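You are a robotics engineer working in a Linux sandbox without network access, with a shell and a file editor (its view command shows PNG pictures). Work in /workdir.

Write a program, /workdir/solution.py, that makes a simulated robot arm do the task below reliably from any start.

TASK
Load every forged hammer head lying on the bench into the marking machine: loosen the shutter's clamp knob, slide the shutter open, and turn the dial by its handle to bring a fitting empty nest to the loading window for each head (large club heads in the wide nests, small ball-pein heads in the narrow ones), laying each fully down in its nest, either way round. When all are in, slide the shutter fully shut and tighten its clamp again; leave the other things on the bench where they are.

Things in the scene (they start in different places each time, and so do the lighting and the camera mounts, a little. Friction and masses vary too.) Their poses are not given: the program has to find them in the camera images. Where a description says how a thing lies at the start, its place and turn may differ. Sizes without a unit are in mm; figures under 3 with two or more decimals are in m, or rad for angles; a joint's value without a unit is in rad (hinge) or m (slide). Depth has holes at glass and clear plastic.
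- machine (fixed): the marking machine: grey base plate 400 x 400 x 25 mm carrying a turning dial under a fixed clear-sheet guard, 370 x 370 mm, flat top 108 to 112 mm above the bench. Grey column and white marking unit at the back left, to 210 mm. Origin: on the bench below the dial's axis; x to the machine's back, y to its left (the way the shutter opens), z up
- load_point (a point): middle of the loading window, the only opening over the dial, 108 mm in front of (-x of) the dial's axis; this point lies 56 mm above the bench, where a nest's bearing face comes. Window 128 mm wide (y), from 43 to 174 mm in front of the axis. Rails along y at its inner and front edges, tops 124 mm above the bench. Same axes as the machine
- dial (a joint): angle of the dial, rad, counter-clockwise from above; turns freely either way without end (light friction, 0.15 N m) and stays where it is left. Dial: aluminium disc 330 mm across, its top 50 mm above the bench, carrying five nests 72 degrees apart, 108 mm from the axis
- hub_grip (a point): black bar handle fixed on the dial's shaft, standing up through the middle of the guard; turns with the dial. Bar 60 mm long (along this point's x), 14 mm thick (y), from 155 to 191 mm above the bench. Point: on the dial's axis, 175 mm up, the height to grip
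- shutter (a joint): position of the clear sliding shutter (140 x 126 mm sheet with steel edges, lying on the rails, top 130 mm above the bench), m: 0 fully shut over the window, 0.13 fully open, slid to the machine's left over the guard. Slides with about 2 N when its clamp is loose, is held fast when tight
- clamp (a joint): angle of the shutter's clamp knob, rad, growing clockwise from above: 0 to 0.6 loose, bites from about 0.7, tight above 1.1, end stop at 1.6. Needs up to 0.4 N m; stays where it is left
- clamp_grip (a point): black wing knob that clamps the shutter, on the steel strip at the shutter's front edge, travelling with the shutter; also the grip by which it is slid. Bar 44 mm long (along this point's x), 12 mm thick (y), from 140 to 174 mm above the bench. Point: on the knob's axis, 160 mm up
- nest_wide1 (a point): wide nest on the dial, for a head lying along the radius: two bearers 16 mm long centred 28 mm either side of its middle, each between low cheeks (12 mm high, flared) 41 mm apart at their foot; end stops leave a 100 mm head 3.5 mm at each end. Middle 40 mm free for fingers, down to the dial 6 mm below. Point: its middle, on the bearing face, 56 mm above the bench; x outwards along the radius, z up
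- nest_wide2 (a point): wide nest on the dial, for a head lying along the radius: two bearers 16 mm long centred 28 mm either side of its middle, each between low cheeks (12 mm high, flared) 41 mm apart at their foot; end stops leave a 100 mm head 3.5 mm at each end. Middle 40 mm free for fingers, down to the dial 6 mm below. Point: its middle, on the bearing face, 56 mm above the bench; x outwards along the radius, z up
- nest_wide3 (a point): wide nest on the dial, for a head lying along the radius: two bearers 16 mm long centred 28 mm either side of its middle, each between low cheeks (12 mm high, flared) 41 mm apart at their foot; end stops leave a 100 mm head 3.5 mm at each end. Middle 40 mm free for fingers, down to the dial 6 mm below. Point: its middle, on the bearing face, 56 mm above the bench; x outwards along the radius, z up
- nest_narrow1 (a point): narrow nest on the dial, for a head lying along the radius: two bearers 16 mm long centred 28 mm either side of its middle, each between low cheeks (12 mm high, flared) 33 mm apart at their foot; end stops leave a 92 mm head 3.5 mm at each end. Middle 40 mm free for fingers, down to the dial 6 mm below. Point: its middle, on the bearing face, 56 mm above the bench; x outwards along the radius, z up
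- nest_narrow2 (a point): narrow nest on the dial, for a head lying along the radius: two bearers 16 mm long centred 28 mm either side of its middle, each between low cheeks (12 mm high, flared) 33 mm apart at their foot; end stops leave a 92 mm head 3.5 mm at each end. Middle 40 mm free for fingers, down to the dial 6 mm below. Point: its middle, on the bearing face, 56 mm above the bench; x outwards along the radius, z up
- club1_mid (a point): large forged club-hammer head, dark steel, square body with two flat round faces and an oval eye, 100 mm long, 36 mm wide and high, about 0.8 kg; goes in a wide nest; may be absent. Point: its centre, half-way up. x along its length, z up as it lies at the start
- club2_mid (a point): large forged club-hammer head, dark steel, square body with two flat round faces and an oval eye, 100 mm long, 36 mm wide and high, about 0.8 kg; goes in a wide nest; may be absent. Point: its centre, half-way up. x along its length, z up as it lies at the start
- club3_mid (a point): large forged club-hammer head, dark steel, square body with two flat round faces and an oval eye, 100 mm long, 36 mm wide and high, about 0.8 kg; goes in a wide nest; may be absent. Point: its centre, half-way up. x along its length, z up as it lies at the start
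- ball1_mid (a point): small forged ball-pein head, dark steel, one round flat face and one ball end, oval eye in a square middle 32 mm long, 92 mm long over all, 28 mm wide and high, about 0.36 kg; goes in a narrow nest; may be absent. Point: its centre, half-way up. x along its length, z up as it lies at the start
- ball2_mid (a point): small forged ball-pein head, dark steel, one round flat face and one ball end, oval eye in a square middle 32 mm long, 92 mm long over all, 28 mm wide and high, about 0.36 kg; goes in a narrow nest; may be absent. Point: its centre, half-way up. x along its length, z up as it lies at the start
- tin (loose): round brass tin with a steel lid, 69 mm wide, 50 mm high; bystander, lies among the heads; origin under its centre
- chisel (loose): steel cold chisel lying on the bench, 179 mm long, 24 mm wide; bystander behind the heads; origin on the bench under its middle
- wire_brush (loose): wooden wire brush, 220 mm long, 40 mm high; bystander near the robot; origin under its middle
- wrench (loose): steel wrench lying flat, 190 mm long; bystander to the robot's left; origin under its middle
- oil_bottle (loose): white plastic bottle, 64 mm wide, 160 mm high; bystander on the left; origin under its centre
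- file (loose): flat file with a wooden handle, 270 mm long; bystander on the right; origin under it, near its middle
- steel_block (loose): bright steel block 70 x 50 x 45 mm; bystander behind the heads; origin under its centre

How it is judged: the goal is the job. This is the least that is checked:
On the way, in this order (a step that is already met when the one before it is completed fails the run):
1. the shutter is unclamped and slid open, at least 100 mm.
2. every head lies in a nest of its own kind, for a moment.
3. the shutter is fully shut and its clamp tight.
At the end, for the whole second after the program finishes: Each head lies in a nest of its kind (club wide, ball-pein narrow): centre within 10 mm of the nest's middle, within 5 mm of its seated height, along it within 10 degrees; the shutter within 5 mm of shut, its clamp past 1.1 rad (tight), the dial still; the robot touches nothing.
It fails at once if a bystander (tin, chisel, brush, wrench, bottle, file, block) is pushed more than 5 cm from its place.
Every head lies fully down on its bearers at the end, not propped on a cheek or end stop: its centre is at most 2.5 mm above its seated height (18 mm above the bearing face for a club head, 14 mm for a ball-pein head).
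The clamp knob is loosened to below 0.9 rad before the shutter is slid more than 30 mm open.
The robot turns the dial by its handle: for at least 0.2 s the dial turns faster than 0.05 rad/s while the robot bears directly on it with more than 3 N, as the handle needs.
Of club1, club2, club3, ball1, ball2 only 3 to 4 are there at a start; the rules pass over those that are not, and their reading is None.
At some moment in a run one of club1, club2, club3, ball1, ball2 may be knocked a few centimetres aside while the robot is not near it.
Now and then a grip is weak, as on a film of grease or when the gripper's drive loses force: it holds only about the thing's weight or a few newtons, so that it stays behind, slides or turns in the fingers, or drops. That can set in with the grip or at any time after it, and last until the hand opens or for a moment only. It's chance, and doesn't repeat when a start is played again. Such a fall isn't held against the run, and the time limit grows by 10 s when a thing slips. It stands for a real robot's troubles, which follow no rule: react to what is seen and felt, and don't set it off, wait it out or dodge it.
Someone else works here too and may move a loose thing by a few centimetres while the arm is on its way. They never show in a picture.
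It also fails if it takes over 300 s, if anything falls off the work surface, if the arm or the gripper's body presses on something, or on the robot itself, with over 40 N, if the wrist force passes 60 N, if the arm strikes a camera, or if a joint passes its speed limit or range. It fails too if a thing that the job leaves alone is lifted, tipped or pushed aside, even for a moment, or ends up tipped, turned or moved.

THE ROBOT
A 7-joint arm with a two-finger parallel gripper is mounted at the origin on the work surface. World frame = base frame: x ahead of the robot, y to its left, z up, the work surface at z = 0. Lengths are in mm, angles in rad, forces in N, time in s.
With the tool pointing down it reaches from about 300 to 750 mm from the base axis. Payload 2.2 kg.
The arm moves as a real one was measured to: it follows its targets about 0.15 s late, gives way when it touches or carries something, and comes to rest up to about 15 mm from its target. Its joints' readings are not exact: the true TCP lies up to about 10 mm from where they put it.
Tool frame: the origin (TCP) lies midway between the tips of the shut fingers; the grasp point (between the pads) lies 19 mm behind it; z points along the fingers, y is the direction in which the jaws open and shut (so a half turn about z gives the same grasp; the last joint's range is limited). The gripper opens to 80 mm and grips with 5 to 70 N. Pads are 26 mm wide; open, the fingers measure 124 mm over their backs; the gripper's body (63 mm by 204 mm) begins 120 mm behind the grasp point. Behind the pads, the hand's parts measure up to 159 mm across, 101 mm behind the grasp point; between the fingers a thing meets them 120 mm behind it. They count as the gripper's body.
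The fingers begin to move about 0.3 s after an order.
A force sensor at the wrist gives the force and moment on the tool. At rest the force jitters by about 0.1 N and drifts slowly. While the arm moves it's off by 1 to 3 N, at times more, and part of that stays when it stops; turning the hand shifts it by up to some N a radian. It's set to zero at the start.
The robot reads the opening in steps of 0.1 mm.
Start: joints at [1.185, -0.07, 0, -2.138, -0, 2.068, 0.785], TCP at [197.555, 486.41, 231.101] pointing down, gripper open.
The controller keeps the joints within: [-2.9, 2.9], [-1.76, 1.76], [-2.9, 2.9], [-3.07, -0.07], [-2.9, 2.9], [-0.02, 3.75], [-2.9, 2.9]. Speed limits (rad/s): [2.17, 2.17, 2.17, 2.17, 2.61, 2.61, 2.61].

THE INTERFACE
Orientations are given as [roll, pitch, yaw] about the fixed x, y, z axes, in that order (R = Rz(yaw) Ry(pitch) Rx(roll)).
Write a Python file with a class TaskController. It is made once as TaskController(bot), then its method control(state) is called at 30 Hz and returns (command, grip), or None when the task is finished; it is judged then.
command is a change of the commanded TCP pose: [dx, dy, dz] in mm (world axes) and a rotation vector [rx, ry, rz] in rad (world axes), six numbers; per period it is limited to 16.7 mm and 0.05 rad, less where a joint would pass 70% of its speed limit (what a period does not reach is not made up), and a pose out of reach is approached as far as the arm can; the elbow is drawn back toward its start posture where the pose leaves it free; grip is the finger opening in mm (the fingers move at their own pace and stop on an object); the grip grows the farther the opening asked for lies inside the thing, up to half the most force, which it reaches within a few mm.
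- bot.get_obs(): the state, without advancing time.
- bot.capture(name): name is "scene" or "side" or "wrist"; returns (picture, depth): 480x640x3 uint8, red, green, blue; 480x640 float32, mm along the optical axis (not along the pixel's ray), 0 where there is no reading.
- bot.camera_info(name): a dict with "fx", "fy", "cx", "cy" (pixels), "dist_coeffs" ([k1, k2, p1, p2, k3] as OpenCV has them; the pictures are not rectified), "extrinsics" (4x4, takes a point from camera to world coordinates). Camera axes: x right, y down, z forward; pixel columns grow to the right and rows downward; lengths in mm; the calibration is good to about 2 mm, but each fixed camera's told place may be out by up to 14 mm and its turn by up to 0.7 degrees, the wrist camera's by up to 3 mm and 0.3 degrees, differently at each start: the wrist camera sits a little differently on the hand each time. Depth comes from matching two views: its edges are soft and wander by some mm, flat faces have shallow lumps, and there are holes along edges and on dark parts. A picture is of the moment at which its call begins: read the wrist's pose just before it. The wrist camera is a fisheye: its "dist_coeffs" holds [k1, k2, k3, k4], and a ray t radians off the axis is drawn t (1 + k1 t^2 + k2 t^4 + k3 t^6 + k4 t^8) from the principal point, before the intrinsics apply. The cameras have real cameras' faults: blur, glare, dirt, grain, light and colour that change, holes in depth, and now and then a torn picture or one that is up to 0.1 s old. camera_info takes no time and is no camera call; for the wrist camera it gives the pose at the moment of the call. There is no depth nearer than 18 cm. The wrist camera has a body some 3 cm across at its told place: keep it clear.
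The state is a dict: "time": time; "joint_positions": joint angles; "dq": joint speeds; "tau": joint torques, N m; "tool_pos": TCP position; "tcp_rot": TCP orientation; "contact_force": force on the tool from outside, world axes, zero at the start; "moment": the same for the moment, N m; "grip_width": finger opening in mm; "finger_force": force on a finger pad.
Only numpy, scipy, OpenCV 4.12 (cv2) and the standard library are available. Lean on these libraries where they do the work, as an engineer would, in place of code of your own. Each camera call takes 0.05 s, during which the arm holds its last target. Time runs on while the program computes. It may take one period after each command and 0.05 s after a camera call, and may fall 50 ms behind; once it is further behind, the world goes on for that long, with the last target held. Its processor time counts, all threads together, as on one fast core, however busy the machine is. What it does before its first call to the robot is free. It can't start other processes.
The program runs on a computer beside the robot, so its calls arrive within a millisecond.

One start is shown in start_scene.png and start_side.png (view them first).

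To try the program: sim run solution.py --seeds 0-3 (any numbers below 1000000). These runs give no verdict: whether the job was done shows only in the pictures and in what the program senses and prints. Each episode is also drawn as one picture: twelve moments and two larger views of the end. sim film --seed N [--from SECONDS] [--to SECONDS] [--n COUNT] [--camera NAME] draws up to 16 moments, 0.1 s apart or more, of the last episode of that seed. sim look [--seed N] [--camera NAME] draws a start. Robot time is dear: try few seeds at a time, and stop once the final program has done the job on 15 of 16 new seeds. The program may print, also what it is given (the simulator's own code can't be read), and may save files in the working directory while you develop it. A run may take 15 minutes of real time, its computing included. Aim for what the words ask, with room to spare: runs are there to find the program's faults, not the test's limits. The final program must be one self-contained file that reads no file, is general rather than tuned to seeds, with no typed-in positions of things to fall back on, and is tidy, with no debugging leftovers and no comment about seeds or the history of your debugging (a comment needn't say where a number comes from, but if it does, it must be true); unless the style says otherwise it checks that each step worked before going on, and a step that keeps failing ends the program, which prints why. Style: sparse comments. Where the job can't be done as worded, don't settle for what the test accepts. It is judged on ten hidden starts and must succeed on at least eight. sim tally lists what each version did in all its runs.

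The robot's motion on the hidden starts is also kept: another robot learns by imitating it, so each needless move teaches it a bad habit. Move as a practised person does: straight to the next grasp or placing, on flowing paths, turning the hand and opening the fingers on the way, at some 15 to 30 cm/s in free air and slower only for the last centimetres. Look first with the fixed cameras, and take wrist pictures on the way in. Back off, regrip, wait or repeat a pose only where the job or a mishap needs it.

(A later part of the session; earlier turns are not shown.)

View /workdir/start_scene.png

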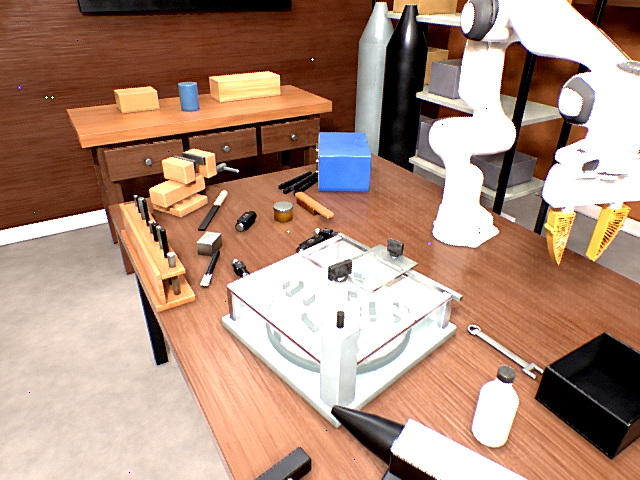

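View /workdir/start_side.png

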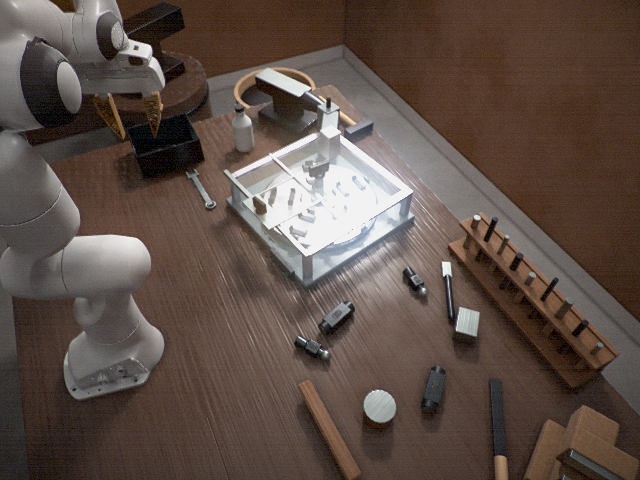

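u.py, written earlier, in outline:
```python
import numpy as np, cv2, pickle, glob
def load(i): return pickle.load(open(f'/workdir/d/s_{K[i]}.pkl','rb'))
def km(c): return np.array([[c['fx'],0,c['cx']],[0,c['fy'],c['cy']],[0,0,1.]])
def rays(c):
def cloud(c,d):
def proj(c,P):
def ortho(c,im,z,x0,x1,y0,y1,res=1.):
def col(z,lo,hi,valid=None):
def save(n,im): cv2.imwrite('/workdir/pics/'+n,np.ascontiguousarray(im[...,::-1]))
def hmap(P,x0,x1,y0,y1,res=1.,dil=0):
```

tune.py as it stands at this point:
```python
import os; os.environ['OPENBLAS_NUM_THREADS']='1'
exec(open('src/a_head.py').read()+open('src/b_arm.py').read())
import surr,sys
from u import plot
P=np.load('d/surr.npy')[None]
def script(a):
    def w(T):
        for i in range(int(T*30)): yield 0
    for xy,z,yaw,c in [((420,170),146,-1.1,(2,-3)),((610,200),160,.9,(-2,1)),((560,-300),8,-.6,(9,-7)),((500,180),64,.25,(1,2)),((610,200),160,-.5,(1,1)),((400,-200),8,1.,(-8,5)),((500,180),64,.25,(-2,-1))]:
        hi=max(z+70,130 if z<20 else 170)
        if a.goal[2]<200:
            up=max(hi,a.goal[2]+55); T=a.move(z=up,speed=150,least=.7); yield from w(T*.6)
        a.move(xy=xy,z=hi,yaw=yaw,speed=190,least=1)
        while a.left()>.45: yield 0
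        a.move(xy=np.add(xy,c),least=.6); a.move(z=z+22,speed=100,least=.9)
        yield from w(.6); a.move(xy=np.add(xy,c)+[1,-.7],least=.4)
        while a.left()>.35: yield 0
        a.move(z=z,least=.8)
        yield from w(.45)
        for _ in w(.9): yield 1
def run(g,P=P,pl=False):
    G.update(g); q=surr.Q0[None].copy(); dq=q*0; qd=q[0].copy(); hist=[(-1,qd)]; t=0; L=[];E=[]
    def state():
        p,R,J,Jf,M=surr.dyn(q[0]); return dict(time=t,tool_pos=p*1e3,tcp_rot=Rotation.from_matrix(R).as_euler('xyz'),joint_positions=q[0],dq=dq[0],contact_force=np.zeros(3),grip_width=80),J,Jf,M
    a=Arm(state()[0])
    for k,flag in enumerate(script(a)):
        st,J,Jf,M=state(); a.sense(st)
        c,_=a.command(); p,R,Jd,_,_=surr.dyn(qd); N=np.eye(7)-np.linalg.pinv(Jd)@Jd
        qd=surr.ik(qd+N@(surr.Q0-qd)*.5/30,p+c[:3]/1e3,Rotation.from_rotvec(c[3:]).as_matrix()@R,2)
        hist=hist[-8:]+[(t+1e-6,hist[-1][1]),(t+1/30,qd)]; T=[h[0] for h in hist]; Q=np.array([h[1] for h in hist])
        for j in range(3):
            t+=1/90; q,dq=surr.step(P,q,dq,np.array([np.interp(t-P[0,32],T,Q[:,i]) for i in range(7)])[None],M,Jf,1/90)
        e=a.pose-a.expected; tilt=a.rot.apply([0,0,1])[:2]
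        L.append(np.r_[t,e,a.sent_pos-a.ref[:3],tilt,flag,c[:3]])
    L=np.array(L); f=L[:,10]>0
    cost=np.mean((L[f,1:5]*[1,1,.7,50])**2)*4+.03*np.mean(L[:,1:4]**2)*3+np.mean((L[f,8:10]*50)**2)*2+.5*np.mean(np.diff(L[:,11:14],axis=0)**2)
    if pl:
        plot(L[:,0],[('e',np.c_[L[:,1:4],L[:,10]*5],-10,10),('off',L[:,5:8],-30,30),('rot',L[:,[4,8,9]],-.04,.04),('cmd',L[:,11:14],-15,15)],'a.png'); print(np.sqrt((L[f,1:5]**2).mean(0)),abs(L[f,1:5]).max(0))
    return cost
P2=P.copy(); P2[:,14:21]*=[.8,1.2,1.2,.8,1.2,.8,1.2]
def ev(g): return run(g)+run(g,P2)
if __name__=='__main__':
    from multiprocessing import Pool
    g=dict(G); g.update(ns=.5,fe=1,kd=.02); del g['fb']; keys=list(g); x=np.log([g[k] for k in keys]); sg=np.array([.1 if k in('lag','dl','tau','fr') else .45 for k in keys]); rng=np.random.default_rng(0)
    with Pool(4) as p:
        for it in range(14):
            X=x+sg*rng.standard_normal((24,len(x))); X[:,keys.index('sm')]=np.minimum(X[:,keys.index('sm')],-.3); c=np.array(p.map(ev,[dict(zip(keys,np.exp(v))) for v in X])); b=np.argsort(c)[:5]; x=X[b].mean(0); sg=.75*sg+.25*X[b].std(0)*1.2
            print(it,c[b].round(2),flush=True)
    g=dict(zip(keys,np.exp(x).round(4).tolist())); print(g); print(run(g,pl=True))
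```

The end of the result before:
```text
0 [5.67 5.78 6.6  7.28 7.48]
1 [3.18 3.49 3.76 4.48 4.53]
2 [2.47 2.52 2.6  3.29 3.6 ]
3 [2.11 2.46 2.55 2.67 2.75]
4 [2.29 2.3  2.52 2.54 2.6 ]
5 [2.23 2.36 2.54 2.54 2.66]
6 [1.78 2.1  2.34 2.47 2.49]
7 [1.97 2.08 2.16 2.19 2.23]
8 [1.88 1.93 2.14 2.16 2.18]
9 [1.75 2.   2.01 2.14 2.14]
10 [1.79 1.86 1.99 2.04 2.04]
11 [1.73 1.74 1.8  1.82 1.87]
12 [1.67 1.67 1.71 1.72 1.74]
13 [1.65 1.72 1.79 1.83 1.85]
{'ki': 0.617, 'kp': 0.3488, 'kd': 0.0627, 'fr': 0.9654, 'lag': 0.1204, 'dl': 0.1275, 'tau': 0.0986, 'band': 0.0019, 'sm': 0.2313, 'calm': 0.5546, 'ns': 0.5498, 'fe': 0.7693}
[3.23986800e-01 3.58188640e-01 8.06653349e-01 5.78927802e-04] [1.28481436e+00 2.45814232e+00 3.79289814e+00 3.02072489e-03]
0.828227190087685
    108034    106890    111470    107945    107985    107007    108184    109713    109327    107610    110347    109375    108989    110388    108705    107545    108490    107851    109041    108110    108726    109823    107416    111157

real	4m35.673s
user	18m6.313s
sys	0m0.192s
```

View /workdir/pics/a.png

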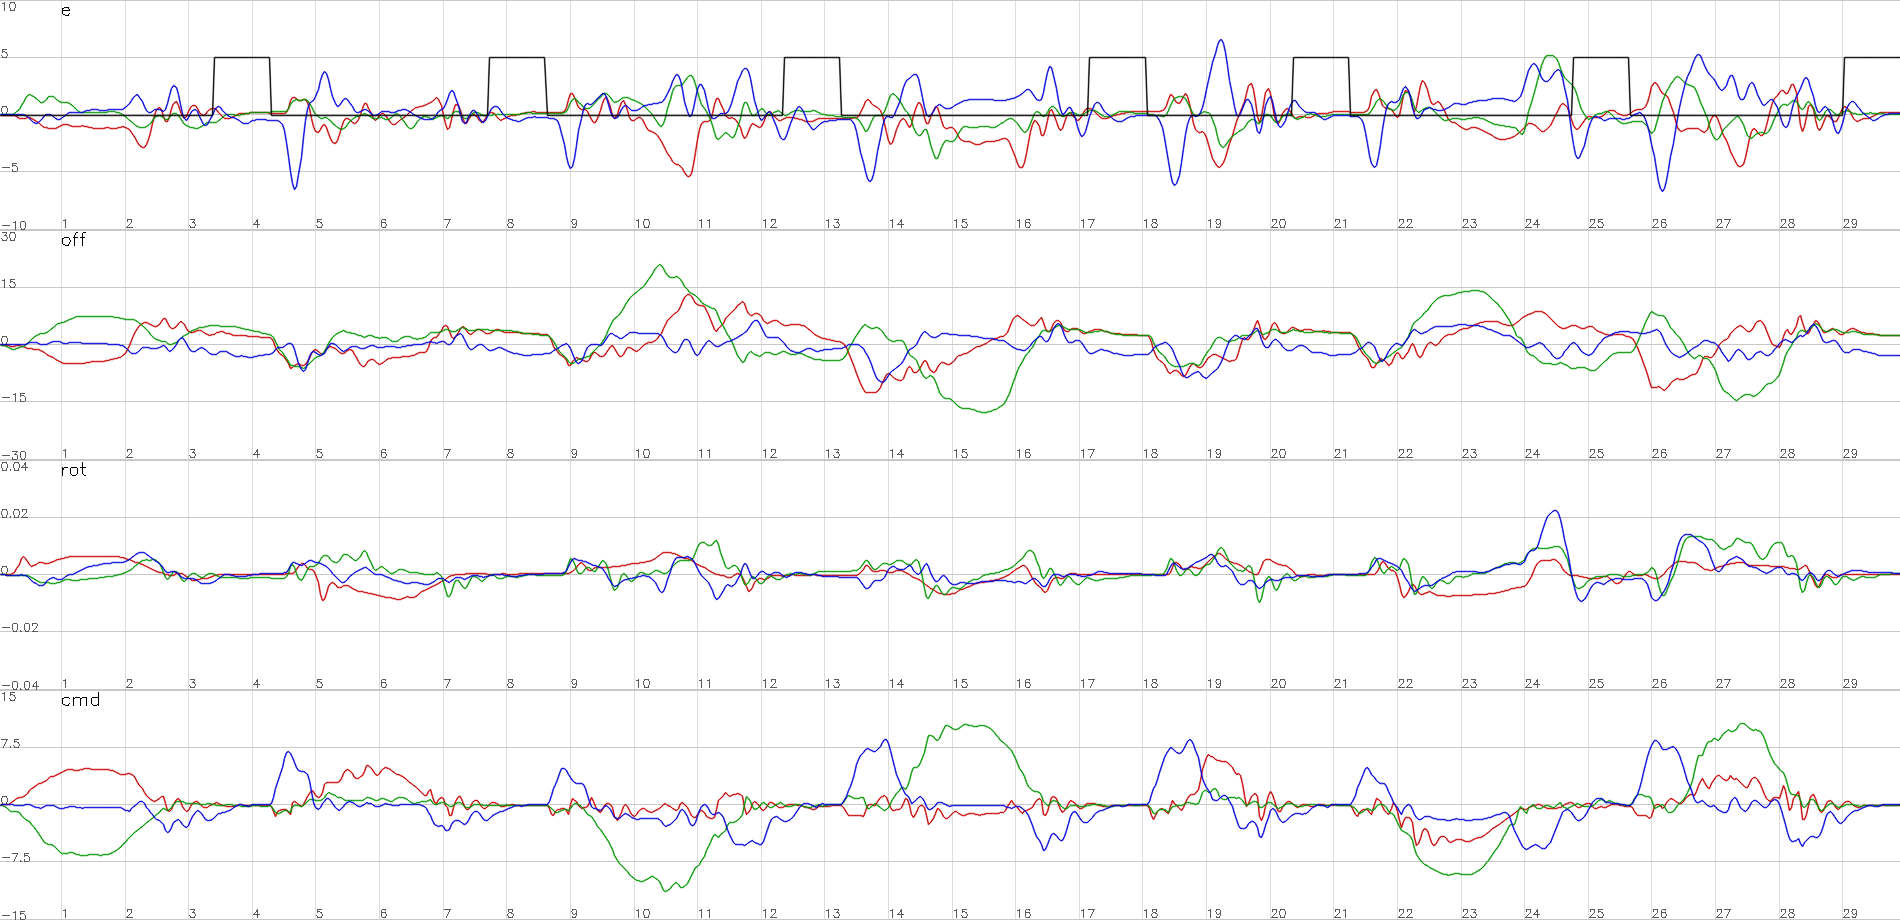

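```bash
cd /workdir; python3 - <<'E'
import re
s=open('src/b_arm.py').read()
s=re.sub(r"G = dict.*\n","",s)
for k,v in dict(ki=1.5,kp=.35,kd=.05,fr=.95,lag=.12,dl=.125,tau=.1,band=.002,sm=.25,calm=3,ns=.5,fe=.8).items(): s=s.replace(f"G['{k}']",str(v))
s=s.replace(" + 0.5 * drift"," + 0.5 * drift")
open('src/b_arm.py','w').write(s)
s=open('u.py').read()
ks="108034    106890    111470    107945    107985    107007    108184    109713    109327    107610    110347    109375    108989    110388    108705    107545    108490    107851    109041    108110    108726    109823    107416    111157".split()
s=s.replace("def load","K.update(%r)\ndef load"%{i+6:int(k) for i,k in enumerate(ks)},1); open('u.py','w').write(s)
E
cat > src/c_see.py <<'E'
# ---------------------------------------------------------------- shapes

DIAL_TOP, BEARING, GUARD_TOP = 50.0, 56.0, 112.0
NEST_RADIUS, NEST_STEP = 108.0, 2 * np.pi / 5
KNOB_X, KNOB_TOP, HUB_TOP, SHUTTER_TRAVEL = -195.0, 174.0, 191.0, 130.0


@dataclass(frozen=True)
class Kind:
    name: str
    length: float
    size: float
    weight: float


CLUB, BALL = Kind("club", 100, 36, 7.8), Kind("ball-pein", 92, 28, 3.5)


def solid(*outside):
    """Signed distance to the intersection of slabs, given the distance outside each."""
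    outside = np.array(outside)
    return np.linalg.norm(np.maximum(outside, 0), axis=0) + np.minimum(outside.max(0), 0)


def head_shape(kind, x, y, z):
    """Signed distance to a head lying on z = 0, ball end towards -x, filled in underneath."""
    half = kind.size / 2
    radial = np.hypot(y, np.maximum(z - half, 0))
    if kind is CLUB:
        return np.minimum(solid(abs(x) - 34, abs(y) - half, z - kind.size), solid(abs(x) - 50, radial - 17.3))
    return np.min([solid(abs(x) - 16, abs(y) - half, z - kind.size), solid(abs(x - 32) - 14, radial - 13.7),
                   solid(abs(x) - 30, radial - 10.5), np.hypot(x + 33, radial) - 13], 0)


def nest_shape(kind, x, y, z):
    x, y, foot = abs(x), abs(y), kind.size / 2 + 2.5
    along = abs(x - 28) - 8
    return np.min([solid(along, y - foot - 6, z - BEARING),
                   solid(along, abs(y - foot - 3.5 - 0.2 * (z - BEARING)) - 3.5, z - BEARING - 12),
                   solid(abs(x - kind.length / 2 - 6.5) - 3, y - 12, z - BEARING - 11)], 0)


def dial_shape(layout, x, y, z):
    """Signed distance to the nests, the first of which lies along +x."""
    index = np.round(np.arctan2(y, x) / NEST_STEP).astype(int) % 5
    c, s = np.cos(index * NEST_STEP), np.sin(index * NEST_STEP)
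    u, v = c * x + s * y - NEST_RADIUS, c * y - s * x
    out = np.empty(len(x))
    for kind in (CLUB, BALL):
        pick = np.array([k is kind for k in layout])[index]
        out[pick] = nest_shape(kind, u[pick], v[pick], z[pick])
    return out


def frame_shape(x, y):
    """Signed distance, in plan, to the guard's steel frame and the shutter's rails."""
    return np.min([solid(abs(x - 175) - 10, abs(y) - 185), solid(abs(x) - 185, abs(abs(y) - 175) - 10),
                   solid(abs(x + 38.5) - 4.5, abs(y) - 185), solid(abs(x + 179) - 5, abs(y - 10) - 195)], 0)


def thin(points, count):
    return points[np.linspace(0, len(points) - 1, min(count, len(points))).astype(int)]


def fit_pose(shape, points, start, give, scale=1.5, rounds=12):
    """Plan pose that brings shape(x, y, z) to zero on the points, held near start by give."""
    start, give = np.array(start, float), np.array(give, float)

    def residuals(step):
        x, y = to_local(start + step * give, points[:, :2]).T
        return np.r_[shape(x, y, points[:, 2]), step]

    def jac(step):
        base = residuals(step)
        return np.transpose([(residuals(step + d) - base) / d.max() for d in np.diag([0.3, 0.3, 0.004] / give)])

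    found = least_squares(residuals, np.zeros(3), jac, loss="cauchy", f_scale=scale, max_nfev=rounds,
                          xtol=1e-3, ftol=1e-3)
    return start + found.x * give, found.fun[:-3]


def on_floor(shape, floor):
    return lambda x, y, z: np.minimum(shape(x, y, z), np.maximum(z - floor - 2.5, 0))


# ---------------------------------------------------------------- cameras

def pixel_rays(info):
    pixels = np.stack(np.meshgrid(np.arange(640.0), np.arange(480.0)), -1).reshape(-1, 2)
    plane = (pixels - [info["cx"], info["cy"]]) / [info["fx"], info["fy"]]
    k = np.asarray(info["dist_coeffs"], float)
    if len(k) == 4:
        radius, t = np.linalg.norm(plane, axis=1), np.linspace(0, 1.15, 500)
        angle = np.interp(radius, t * np.polyval([*k[::-1], 1], t * t), t, right=np.nan)
        plane *= (np.tan(angle) / radius)[:, None]
    elif k.any():
        plane = cv2.undistortPoints(plane[:, None], np.eye(3), k)[:, 0]
    return np.c_[plane, np.ones(len(plane))].astype(np.float32)


class View:
    """One depth picture as points, turned about a pivot until the bench is level at z = 0."""

    def __init__(self, rays, extrinsics, picture, depth, pivot):
        depth = depth.ravel()
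        seen = np.flatnonzero((depth > 0) & np.isfinite(rays[:, 0]))
        local = rays[seen] * depth[seen, None]
        rot, eye = extrinsics[:3, :3], extrinsics[:3, 3] - pivot
        sample = local[::37] @ rot.T + eye
        world = sample + pivot
        sample = sample[(abs(world[:, 2]) < 40) & (np.hypot(world[:, 0] - 450, world[:, 1]) < 650)]
        if len(sample) < 60:
            raise Failure("the camera does not show the bench")
        rows = np.c_[sample[:, :2], np.ones(len(sample))]
        plane = np.array([0, 0, np.percentile(sample[:, 2], 35)])
        for band in (14, 8, 4, 2.5, 2.5):
            near = abs(rows @ plane - sample[:, 2]) < band
            plane = np.linalg.lstsq(rows[near], sample[near, 2], rcond=None)[0]
        self.tilt = np.array([-plane[1], plane[0]])
        self.floor = plane[2] + pivot[2]
        level = Rotation.from_rotvec([*self.tilt, 0]).as_matrix()
        self.rot, self.eye = level @ rot, level @ eye + pivot - [0, 0, self.floor]
        self.points = local @ self.rot.T.astype(np.float32) + self.eye.astype(np.float32)
        self.colours = picture.reshape(-1, 3)[seen]
        self.rays, self.depth, self.picture = rays, depth, picture

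    def around(self, xy, reach, low, high):
        p = self.points
        p = p[(p[:, 2] > low) & (p[:, 2] < high) & (abs(p[:, 0] - xy[0]) < reach)]
        return p[np.hypot(p[:, 0] - xy[0], p[:, 1] - xy[1]) < reach].astype(float)


class HeightMap:
    def __init__(self, points, low, high, cell):
        self.low, self.cell = np.array(low, float), cell
        self.shape = tuple(np.ceil((high - self.low) / cell).astype(int))
        count = self.total(points)
        self.seen = count > 0
        self.height = self.total(points, points[:, 2]) / np.maximum(count, 1)

    def total(self, points, values=None):
        i, j = np.floor((points[:, :2] - self.low) / self.cell).astype(int).T
        inside = (i >= 0) & (j >= 0) & (i < self.shape[0]) & (j < self.shape[1])
        sums = np.bincount((i * self.shape[1] + j)[inside], None if values is None else values[inside],
                           self.shape[0] * self.shape[1])
        return sums.reshape(self.shape).astype(np.float32)

    def place(self, index):
        return self.low + (np.array(index) + 0.5) * self.cell


# ---------------------------------------------------------------- finding things

def find_machine(view):
    """Machine pose from a fixed camera: the guard's frame is searched for, then fitted."""
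    points = view.around((0, 0), 1100, 110, 130)
    grid = HeightMap(points, (0, -700), (1100, 700), 10)
    cells = np.stack(np.mgrid[-28:29, -28:29], -1).reshape(-1, 2) * grid.cell
    best = []
    for yaw in np.arange(-0.8, 0.81, 0.05):
        off = frame_shape(*to_local([0, 0, yaw], cells).T)
        kernel = np.where(off < 5, 1, -0.4 * (off > 15) * (np.hypot(*cells.T) < 260)).reshape(57, 57)
        score = cv2.filter2D(grid.seen.astype(np.float32), -1, kernel, borderType=cv2.BORDER_CONSTANT)
        best.append((score.max(), *grid.place(np.unravel_index(score.argmax(), score.shape)), yaw))
    return fit_frame(points, max(best)[1:], 4.0)


def fit_frame(points, guess, scale=1.5):
    points = points[frame_shape(*to_local(guess, points[:, :2]).T) < 22]
    if len(points) < 200:
        return None
    pose, off = fit_pose(lambda x, y, z: np.maximum(frame_shape(x, y) + 2, 0), thin(points, 900), guess,
                         (15, 15, 0.04), scale)
    return pose if np.mean(off < 3 * scale) > 0.6 else None


def find_bar(view, xy, top, length):
    """Middle and direction of a bar handle, and whether all of it was seen."""
    points = view.around(xy, length / 2 + 16, top - 7, top + 7)[:, :2]
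    if len(points) < 30:
        return None
    for _ in range(2):
        middle = points.mean(0)
        axis = np.linalg.eigh(np.cov(points.T))[1][:, 1]
        pose = np.r_[middle, np.arctan2(axis[1], axis[0])]
        local = to_local(pose, points)
        points = points[abs(local[:, 1]) < 11]
        if len(points) < 25:
            return None
    low, high = np.percentile(local, [2, 98], axis=0)
    if high[0] - low[0] < 0.65 * length:
        return None
    return np.r_[to_world(pose, (low + high) / 2), pose[2]], high[0] - low[0] > 0.88 * length


@dataclass
class Head:
    kind: Kind
    pose: np.ndarray
    base: float = 0.0  # height of what it lies on
    score: float = 0.0


def head_kernels(cell):
    reach = int(66 / cell)
    cells = np.stack(np.mgrid[-reach:reach + 1, -reach:reach + 1], -1) * cell
    kernels = []
    for kind in (CLUB, BALL):
        for yaw in np.arange(18) * np.pi / 18:
            x, y = abs(np.moveaxis(to_local([0, 0, yaw], cells), -1, 0))
            x, y = x - kind.length / 2, y - kind.size / 2
            parts = [(x < -3) & (y < -3), (x < 0) & (y > 4) & (y < 12), (x > 4) & (x < 14) & (y < 0)]
            kernels.append((kind, yaw, [(p / p.sum()).astype(np.float32) for p in parts]))
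    return kernels


def search_heads(view, low, high, kernels, cell, base=0.0):
    """Generator returning head-like things, best first; it yields between parts of the work."""
    p = view.points
    inside = (p[:, 0] > low[0]) & (p[:, 0] < high[0]) & (p[:, 1] > low[1]) & (p[:, 1] < high[1]) & (p[:, 2] < base + 90)
    p, colours = p[inside], view.colours[inside].astype(np.float32)
    grid = HeightMap(p, low, high, cell)
    count = np.maximum(grid.total(p), 1)
    red, blue = (cv2.blur(grid.total(p, colours[:, i]) / count, (3, 3)) for i in (0, 2))
    warm = (red - blue) / (red + blue + 10)
    height = grid.height - base
    bench = grid.seen & (abs(height) < 5)
    wooden = warm > (np.median(warm[bench]) if bench.any() and base == 0 else 0.25) * 0.8 + 0.02
    clear = np.where(grid.seen, np.where(height < 15, 1, -1), 0.6).astype(np.float32)
    tops = {}
    for kind in (CLUB, BALL):
        fits = (height > kind.size - (6 if kind is CLUB else 10)) & (height < kind.size + 4)
        tops[kind] = np.where(grid.seen, np.where(fits, 1 - 0.8 * wooden, np.where(height < 12, -1, -0.2)), 0.3)
    scores = []
    for n, (kind, _, (body, sides, ends)) in enumerate(kernels):
        scores.append(cv2.filter2D(tops[kind].astype(np.float32), -1, body) * 0.6
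                      + cv2.filter2D(clear, -1, 0.2 * (sides + ends)))
        if n % 9 == 8 and height.size > 10000:
            yield
    scores = np.array(scores)
    best, heads = scores.max(0), []
    while best.max() > 0.55 and len(heads) < 10:
        index = np.unravel_index(best.argmax(), best.shape)
        kind, yaw, _ = kernels[scores[:, index[0], index[1]].argmax()]
        heads.append(Head(kind, np.r_[grid.place(index), yaw], base, float(best.max())))
        cv2.ellipse(best, index[::-1], (int(70 / cell), int(28 / cell)), 90 - np.degrees(yaw), 0, 360, 0, -1)
    return heads


def fit_head(view, head):
    """The head with its pose refined, scored by the share of raised points that its shape explains."""
    points = view.around(head.pose, 75, head.base - 8, head.base + head.kind.size + 6) - [0, 0, head.base]
    x, y = abs(to_local(head.pose, points[:, :2]).T)
    points = points[(x < head.kind.length / 2 + 9) & (y < head.kind.size / 2 + 8)]
    raised = points[:, 2] > head.kind.size / 2
    if raised.sum() < 60:
        return None
    points = np.r_[thin(points[raised], 800), thin(points[points[:, 2] < 4], 500)]
    shape = on_floor(lambda x, y, z: head_shape(head.kind, x, y, z), 0)
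    tries = [fit_pose(shape, points, head.pose + [0, 0, flip], (10, 10, 0.2))
             for flip in ((0,) if head.kind is CLUB else (0, np.pi))]
    pose, off = min(tries, key=lambda t: np.log1p(t[1] ** 2).sum())
    return Head(head.kind, pose, head.base, float(np.mean(abs(off[points[:, 2] > 10]) < 2.5)))


E
cat > lib.py <<'E'
exec(open('/workdir/src/a_head.py').read()+open('/workdir/src/b_arm.py').read()+open('/workdir/src/c_see.py').read())
from u import K,load,save,col,ortho,pickle,plot
import time
np.set_printoptions(linewidth=200,suppress=True,precision=3)
RAY={}
def view(ci,im,dp,pivot=None):
    k=ci['fx']
    if k not in RAY: RAY[k]=pixel_rays(ci)
    E=np.array(ci['extrinsics']); return View(RAY[k],E,im,dp,E[:3,3] if pivot is None else pivot)
def done(g):
    try:
        while 1: next(g)
    except StopIteration as e: return e.value
E
cat > an.py <<'E'
from lib import *
kn=head_kernels(4); T=[]
for i in range(30):
    d=load(i); out=[i]
    for c in ('scene','side'):
        t=time.time(); v=view(*d[c][0]); t1=time.time(); m=find_machine(v); out+=[m]
    t2=time.time(); hs=done(search_heads(v,(180,-700),(800,100),kn,4)); t3=time.time()
    print(*out,[(h.kind.name[0],round(h.score,2)) for h in hs],np.round([t1-t,t2-t1,t3-t2],3))
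    im=ortho(d['side'][0][0],d['side'][0][1],25,180,800,-700,100,2.5)
    for h in hs:
        P=to_world(h.pose,np.array([[1,1],[1,-1],[-1,-1],[-1,1]])*[h.kind.length/2,h.kind.size/2]); q=np.c_[100-P[:,1],800-P[:,0]]/2.5
        cv2.polylines(im,[q.astype('i4')],True,(255,0,0) if h.kind is CLUB else (0,255,0)); cv2.putText(im,f'{h.score:.2f}',tuple(q[0].astype(int)),0,.4,(255,255,0))
    cv2.putText(im,str(i),(5,20),0,.6,(0,255,255)); T.append(im)
save('a.png',np.vstack([np.hstack(T[i:i+6]) for i in range(0,30,6)]))
E
OPENBLAS_NUM_THREADS=1 python3 an.py
```

View /workdir/pics/a.png

```text
0 [617.982 182.076   0.148] [621.194 178.753   0.154] [('b', 0.89), ('c', 0.86), ('b', 0.84), ('b', 0.62), ('b', 0.61), ('b', 0.58), ('b', 0.57)] [0.031 0.038 0.081]
1 [580.019 238.623   0.387] [579.076 234.968   0.387] [('c', 0.92), ('b', 0.91), ('b', 0.9), ('b', 0.63), ('b', 0.61), ('b', 0.57)] [0.008 0.038 0.081]
2 [571.271 238.999   0.174] [576.225 238.429   0.179] [('c', 0.92), ('c', 0.84), ('c', 0.79), ('b', 0.61), ('b', 0.6), ('b', 0.58), ('b', 0.56), ('b', 0.55)] [0.007 0.037 0.081]
3 [602.523 169.591   0.303] [601.295 168.005   0.293] [('b', 0.93), ('c', 0.89), ('b', 0.89), ('b', 0.62), ('b', 0.59), ('b', 0.59), ('b', 0.57), ('b', 0.57)] [0.008 0.037 0.082]
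4 [623.753 144.023   0.171] [614.868 129.345   0.174] [('c', 0.86), ('c', 0.85), ('c', 0.83), ('b', 0.62), ('b', 0.61), ('b', 0.6)] [0.008 0.038 0.082]
5 [592.98  212.119   0.212] [573.663 208.      0.203] [('c', 0.93), ('c', 0.88), ('c', 0.87), ('b', 0.87), ('b', 0.61), ('b', 0.6), ('b', 0.6), ('b', 0.58), ('b', 0.56), ('b', 0.56)] [0.008 0.039 0.084]
6 [642.248 146.535   0.249] [628.486 146.959   0.239] [('b', 0.92), ('c', 0.86), ('c', 0.81), ('b', 0.62), ('b', 0.61), ('b', 0.58), ('b', 0.56)] [0.008 0.038 0.081]
7 [604.589 158.574   0.202] [601.559 157.042   0.215] [('c', 0.92), ('c', 0.85), ('b', 0.85), ('c', 0.77), ('b', 0.62), ('b', 0.61), ('b', 0.58), ('b', 0.57)] [0.008 0.038 0.083]
8 [619.488 216.577   0.345] [612.076 196.953   0.345] [('c', 0.9), ('c', 0.9), ('b', 0.87), ('b', 0.85), ('b', 0.77), ('b', 0.59), ('b', 0.57), ('b', 0.55)] [0.008 0.038 0.084]
9 [578.048 212.859   0.353] [579.131 213.47    0.365] [('c', 0.94), ('c', 0.87), ('c', 0.8), ('b', 0.6), ('b', 0.59), ('b', 0.58), ('b', 0.56)] [0.008 0.041 0.085]
10 [608.241 172.362   0.182] [605.974 167.366   0.191] [('c', 0.91), ('b', 0.9), ('b', 0.88), ('b', 0.66), ('b', 0.6), ('b', 0.55), ('b', 0.55)] [0.008 0.039 0.082]
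11 [620.065 115.961   0.396] [615.137 113.675   0.398] [('c', 0.88), ('c', 0.88), ('b', 0.87), ('b', 0.68), ('b', 0.64), ('b', 0.63), ('b', 0.62), ('b', 0.58)] [0.008 0.038 0.081]
12 [574.079 231.095   0.194] [562.798 233.64    0.206] [('c', 0.91), ('c', 0.87), ('b', 0.84), ('c', 0.79), ('b', 0.61), ('b', 0.6)] [0.008 0.038 0.082]
13 [587.578 162.614   0.192] [595.342 149.568   0.191] [('c', 0.9), ('b', 0.89), ('c', 0.87), ('b', 0.63), ('b', 0.61), ('b', 0.57)] [0.008 0.039 0.083]
14 [606.853 175.843   0.283] [597.129 172.415   0.288] [('c', 0.9), ('b', 0.87), ('c', 0.81), ('b', 0.64), ('b', 0.61), ('b', 0.6), ('b', 0.59), ('b', 0.57)] [0.008 0.039 0.083]
15 [594.686 128.712   0.256] [603.019 132.01    0.265] [('b', 0.88), ('c', 0.83), ('c', 0.78), ('b', 0.65), ('b', 0.61), ('b', 0.6), ('b', 0.58), ('b', 0.57)] [0.008 0.04  0.083]
16 [628.046 150.568   0.394] [619.935 131.422   0.407] [('c', 0.89), ('b', 0.88), ('c', 0.87), ('b', 0.64), ('b', 0.63), ('b', 0.59), ('b', 0.59), ('b', 0.56), ('b', 0.55)] [0.008 0.039 0.084]
17 [652.863 156.715   0.247] [631.45  150.69    0.246] [('c', 0.89), ('c', 0.85), ('c', 0.82), ('b', 0.61), ('b', 0.6), ('b', 0.57), ('b', 0.56), ('b', 0.55)] [0.008 0.039 0.084]
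18 [587.236 171.277   0.166] [586.082 167.333   0.172] [('b', 0.92), ('c', 0.91), ('c', 0.85), ('c', 0.76), ('b', 0.61), ('b', 0.59), ('b', 0.56), ('b', 0.55)] [0.008 0.039 0.084]
19 [556.756 249.565   0.171] [554.007 245.091   0.176] [('c', 0.9), ('b', 0.87), ('c', 0.83), ('b', 0.62), ('b', 0.6), ('b', 0.58), ('b', 0.56), ('b', 0.55)] [0.008 0.039 0.083]
20 [552.081 258.344   0.271] [553.75  253.637   0.287] [('b', 0.84), ('b', 0.84), ('c', 0.77), ('b', 0.59), ('b', 0.58), ('b', 0.57), ('b', 0.56)] [0.008 0.039 0.084]
21 [592.018 223.098   0.177] [591.152 221.363   0.168] [('b', 0.87), ('b', 0.86), ('c', 0.85), ('b', 0.62), ('b', 0.58), ('b', 0.55)] [0.008 0.039 0.084]
22 [595.921 177.662   0.191] [600.287 157.293   0.191] [('b', 0.91), ('c', 0.88), ('c', 0.84), ('b', 0.83), ('b', 0.64), ('b', 0.61), ('b', 0.57), ('b', 0.55)] [0.008 0.039 0.083]
23 [594.739 188.961   0.212] [592.791 174.688   0.226] [('b', 0.89), ('b', 0.83), ('c', 0.75), ('b', 0.63), ('b', 0.62), ('b', 0.58)] [0.008 0.039 0.084]
24 [607.149 136.188   0.284] [594.122 115.733   0.283] [('c', 0.94), ('c', 0.93), ('c', 0.85), ('b', 0.85), ('b', 0.68), ('b', 0.64), ('b', 0.62), ('b', 0.61)] [0.008 0.039 0.084]
25 [580.191 139.071   0.371] [595.835 142.65    0.372] [('c', 0.92), ('b', 0.88), ('c', 0.86), ('b', 0.85), ('b', 0.75), ('b', 0.62), ('b', 0.62), ('b', 0.61), ('b', 0.61), ('b', 0.58)] [0.007 0.039 0.084]
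26 [628.44  107.257   0.336] [611.98   92.658   0.332] [('c', 0.89), ('c', 0.89), ('b', 0.87), ('b', 0.85), ('b', 0.68), ('b', 0.61), ('b', 0.61), ('b', 0.58), ('b', 0.56)] [0.008 0.038 0.084]
27 [583.878 246.547   0.233] [574.594 234.079   0.225] [('c', 0.85), ('b', 0.84), ('c', 0.81), ('b', 0.61), ('b', 0.58), ('b', 0.55)] [0.008 0.039 0.083]
28 [614.975 143.064   0.365] [612.749 135.068   0.368] [('c', 0.9), ('b', 0.83), ('c', 0.76), ('b', 0.66), ('b', 0.63), ('b', 0.62), ('b', 0.59)] [0.007 0.037 0.08 ]
29 [583.87  243.509   0.213] [571.895 235.321   0.209] [('b', 0.88), ('c', 0.86), ('b', 0.8), ('b', 0.63), ('b', 0.59), ('b', 0.56)] [0.008 0.036 0.078]
```

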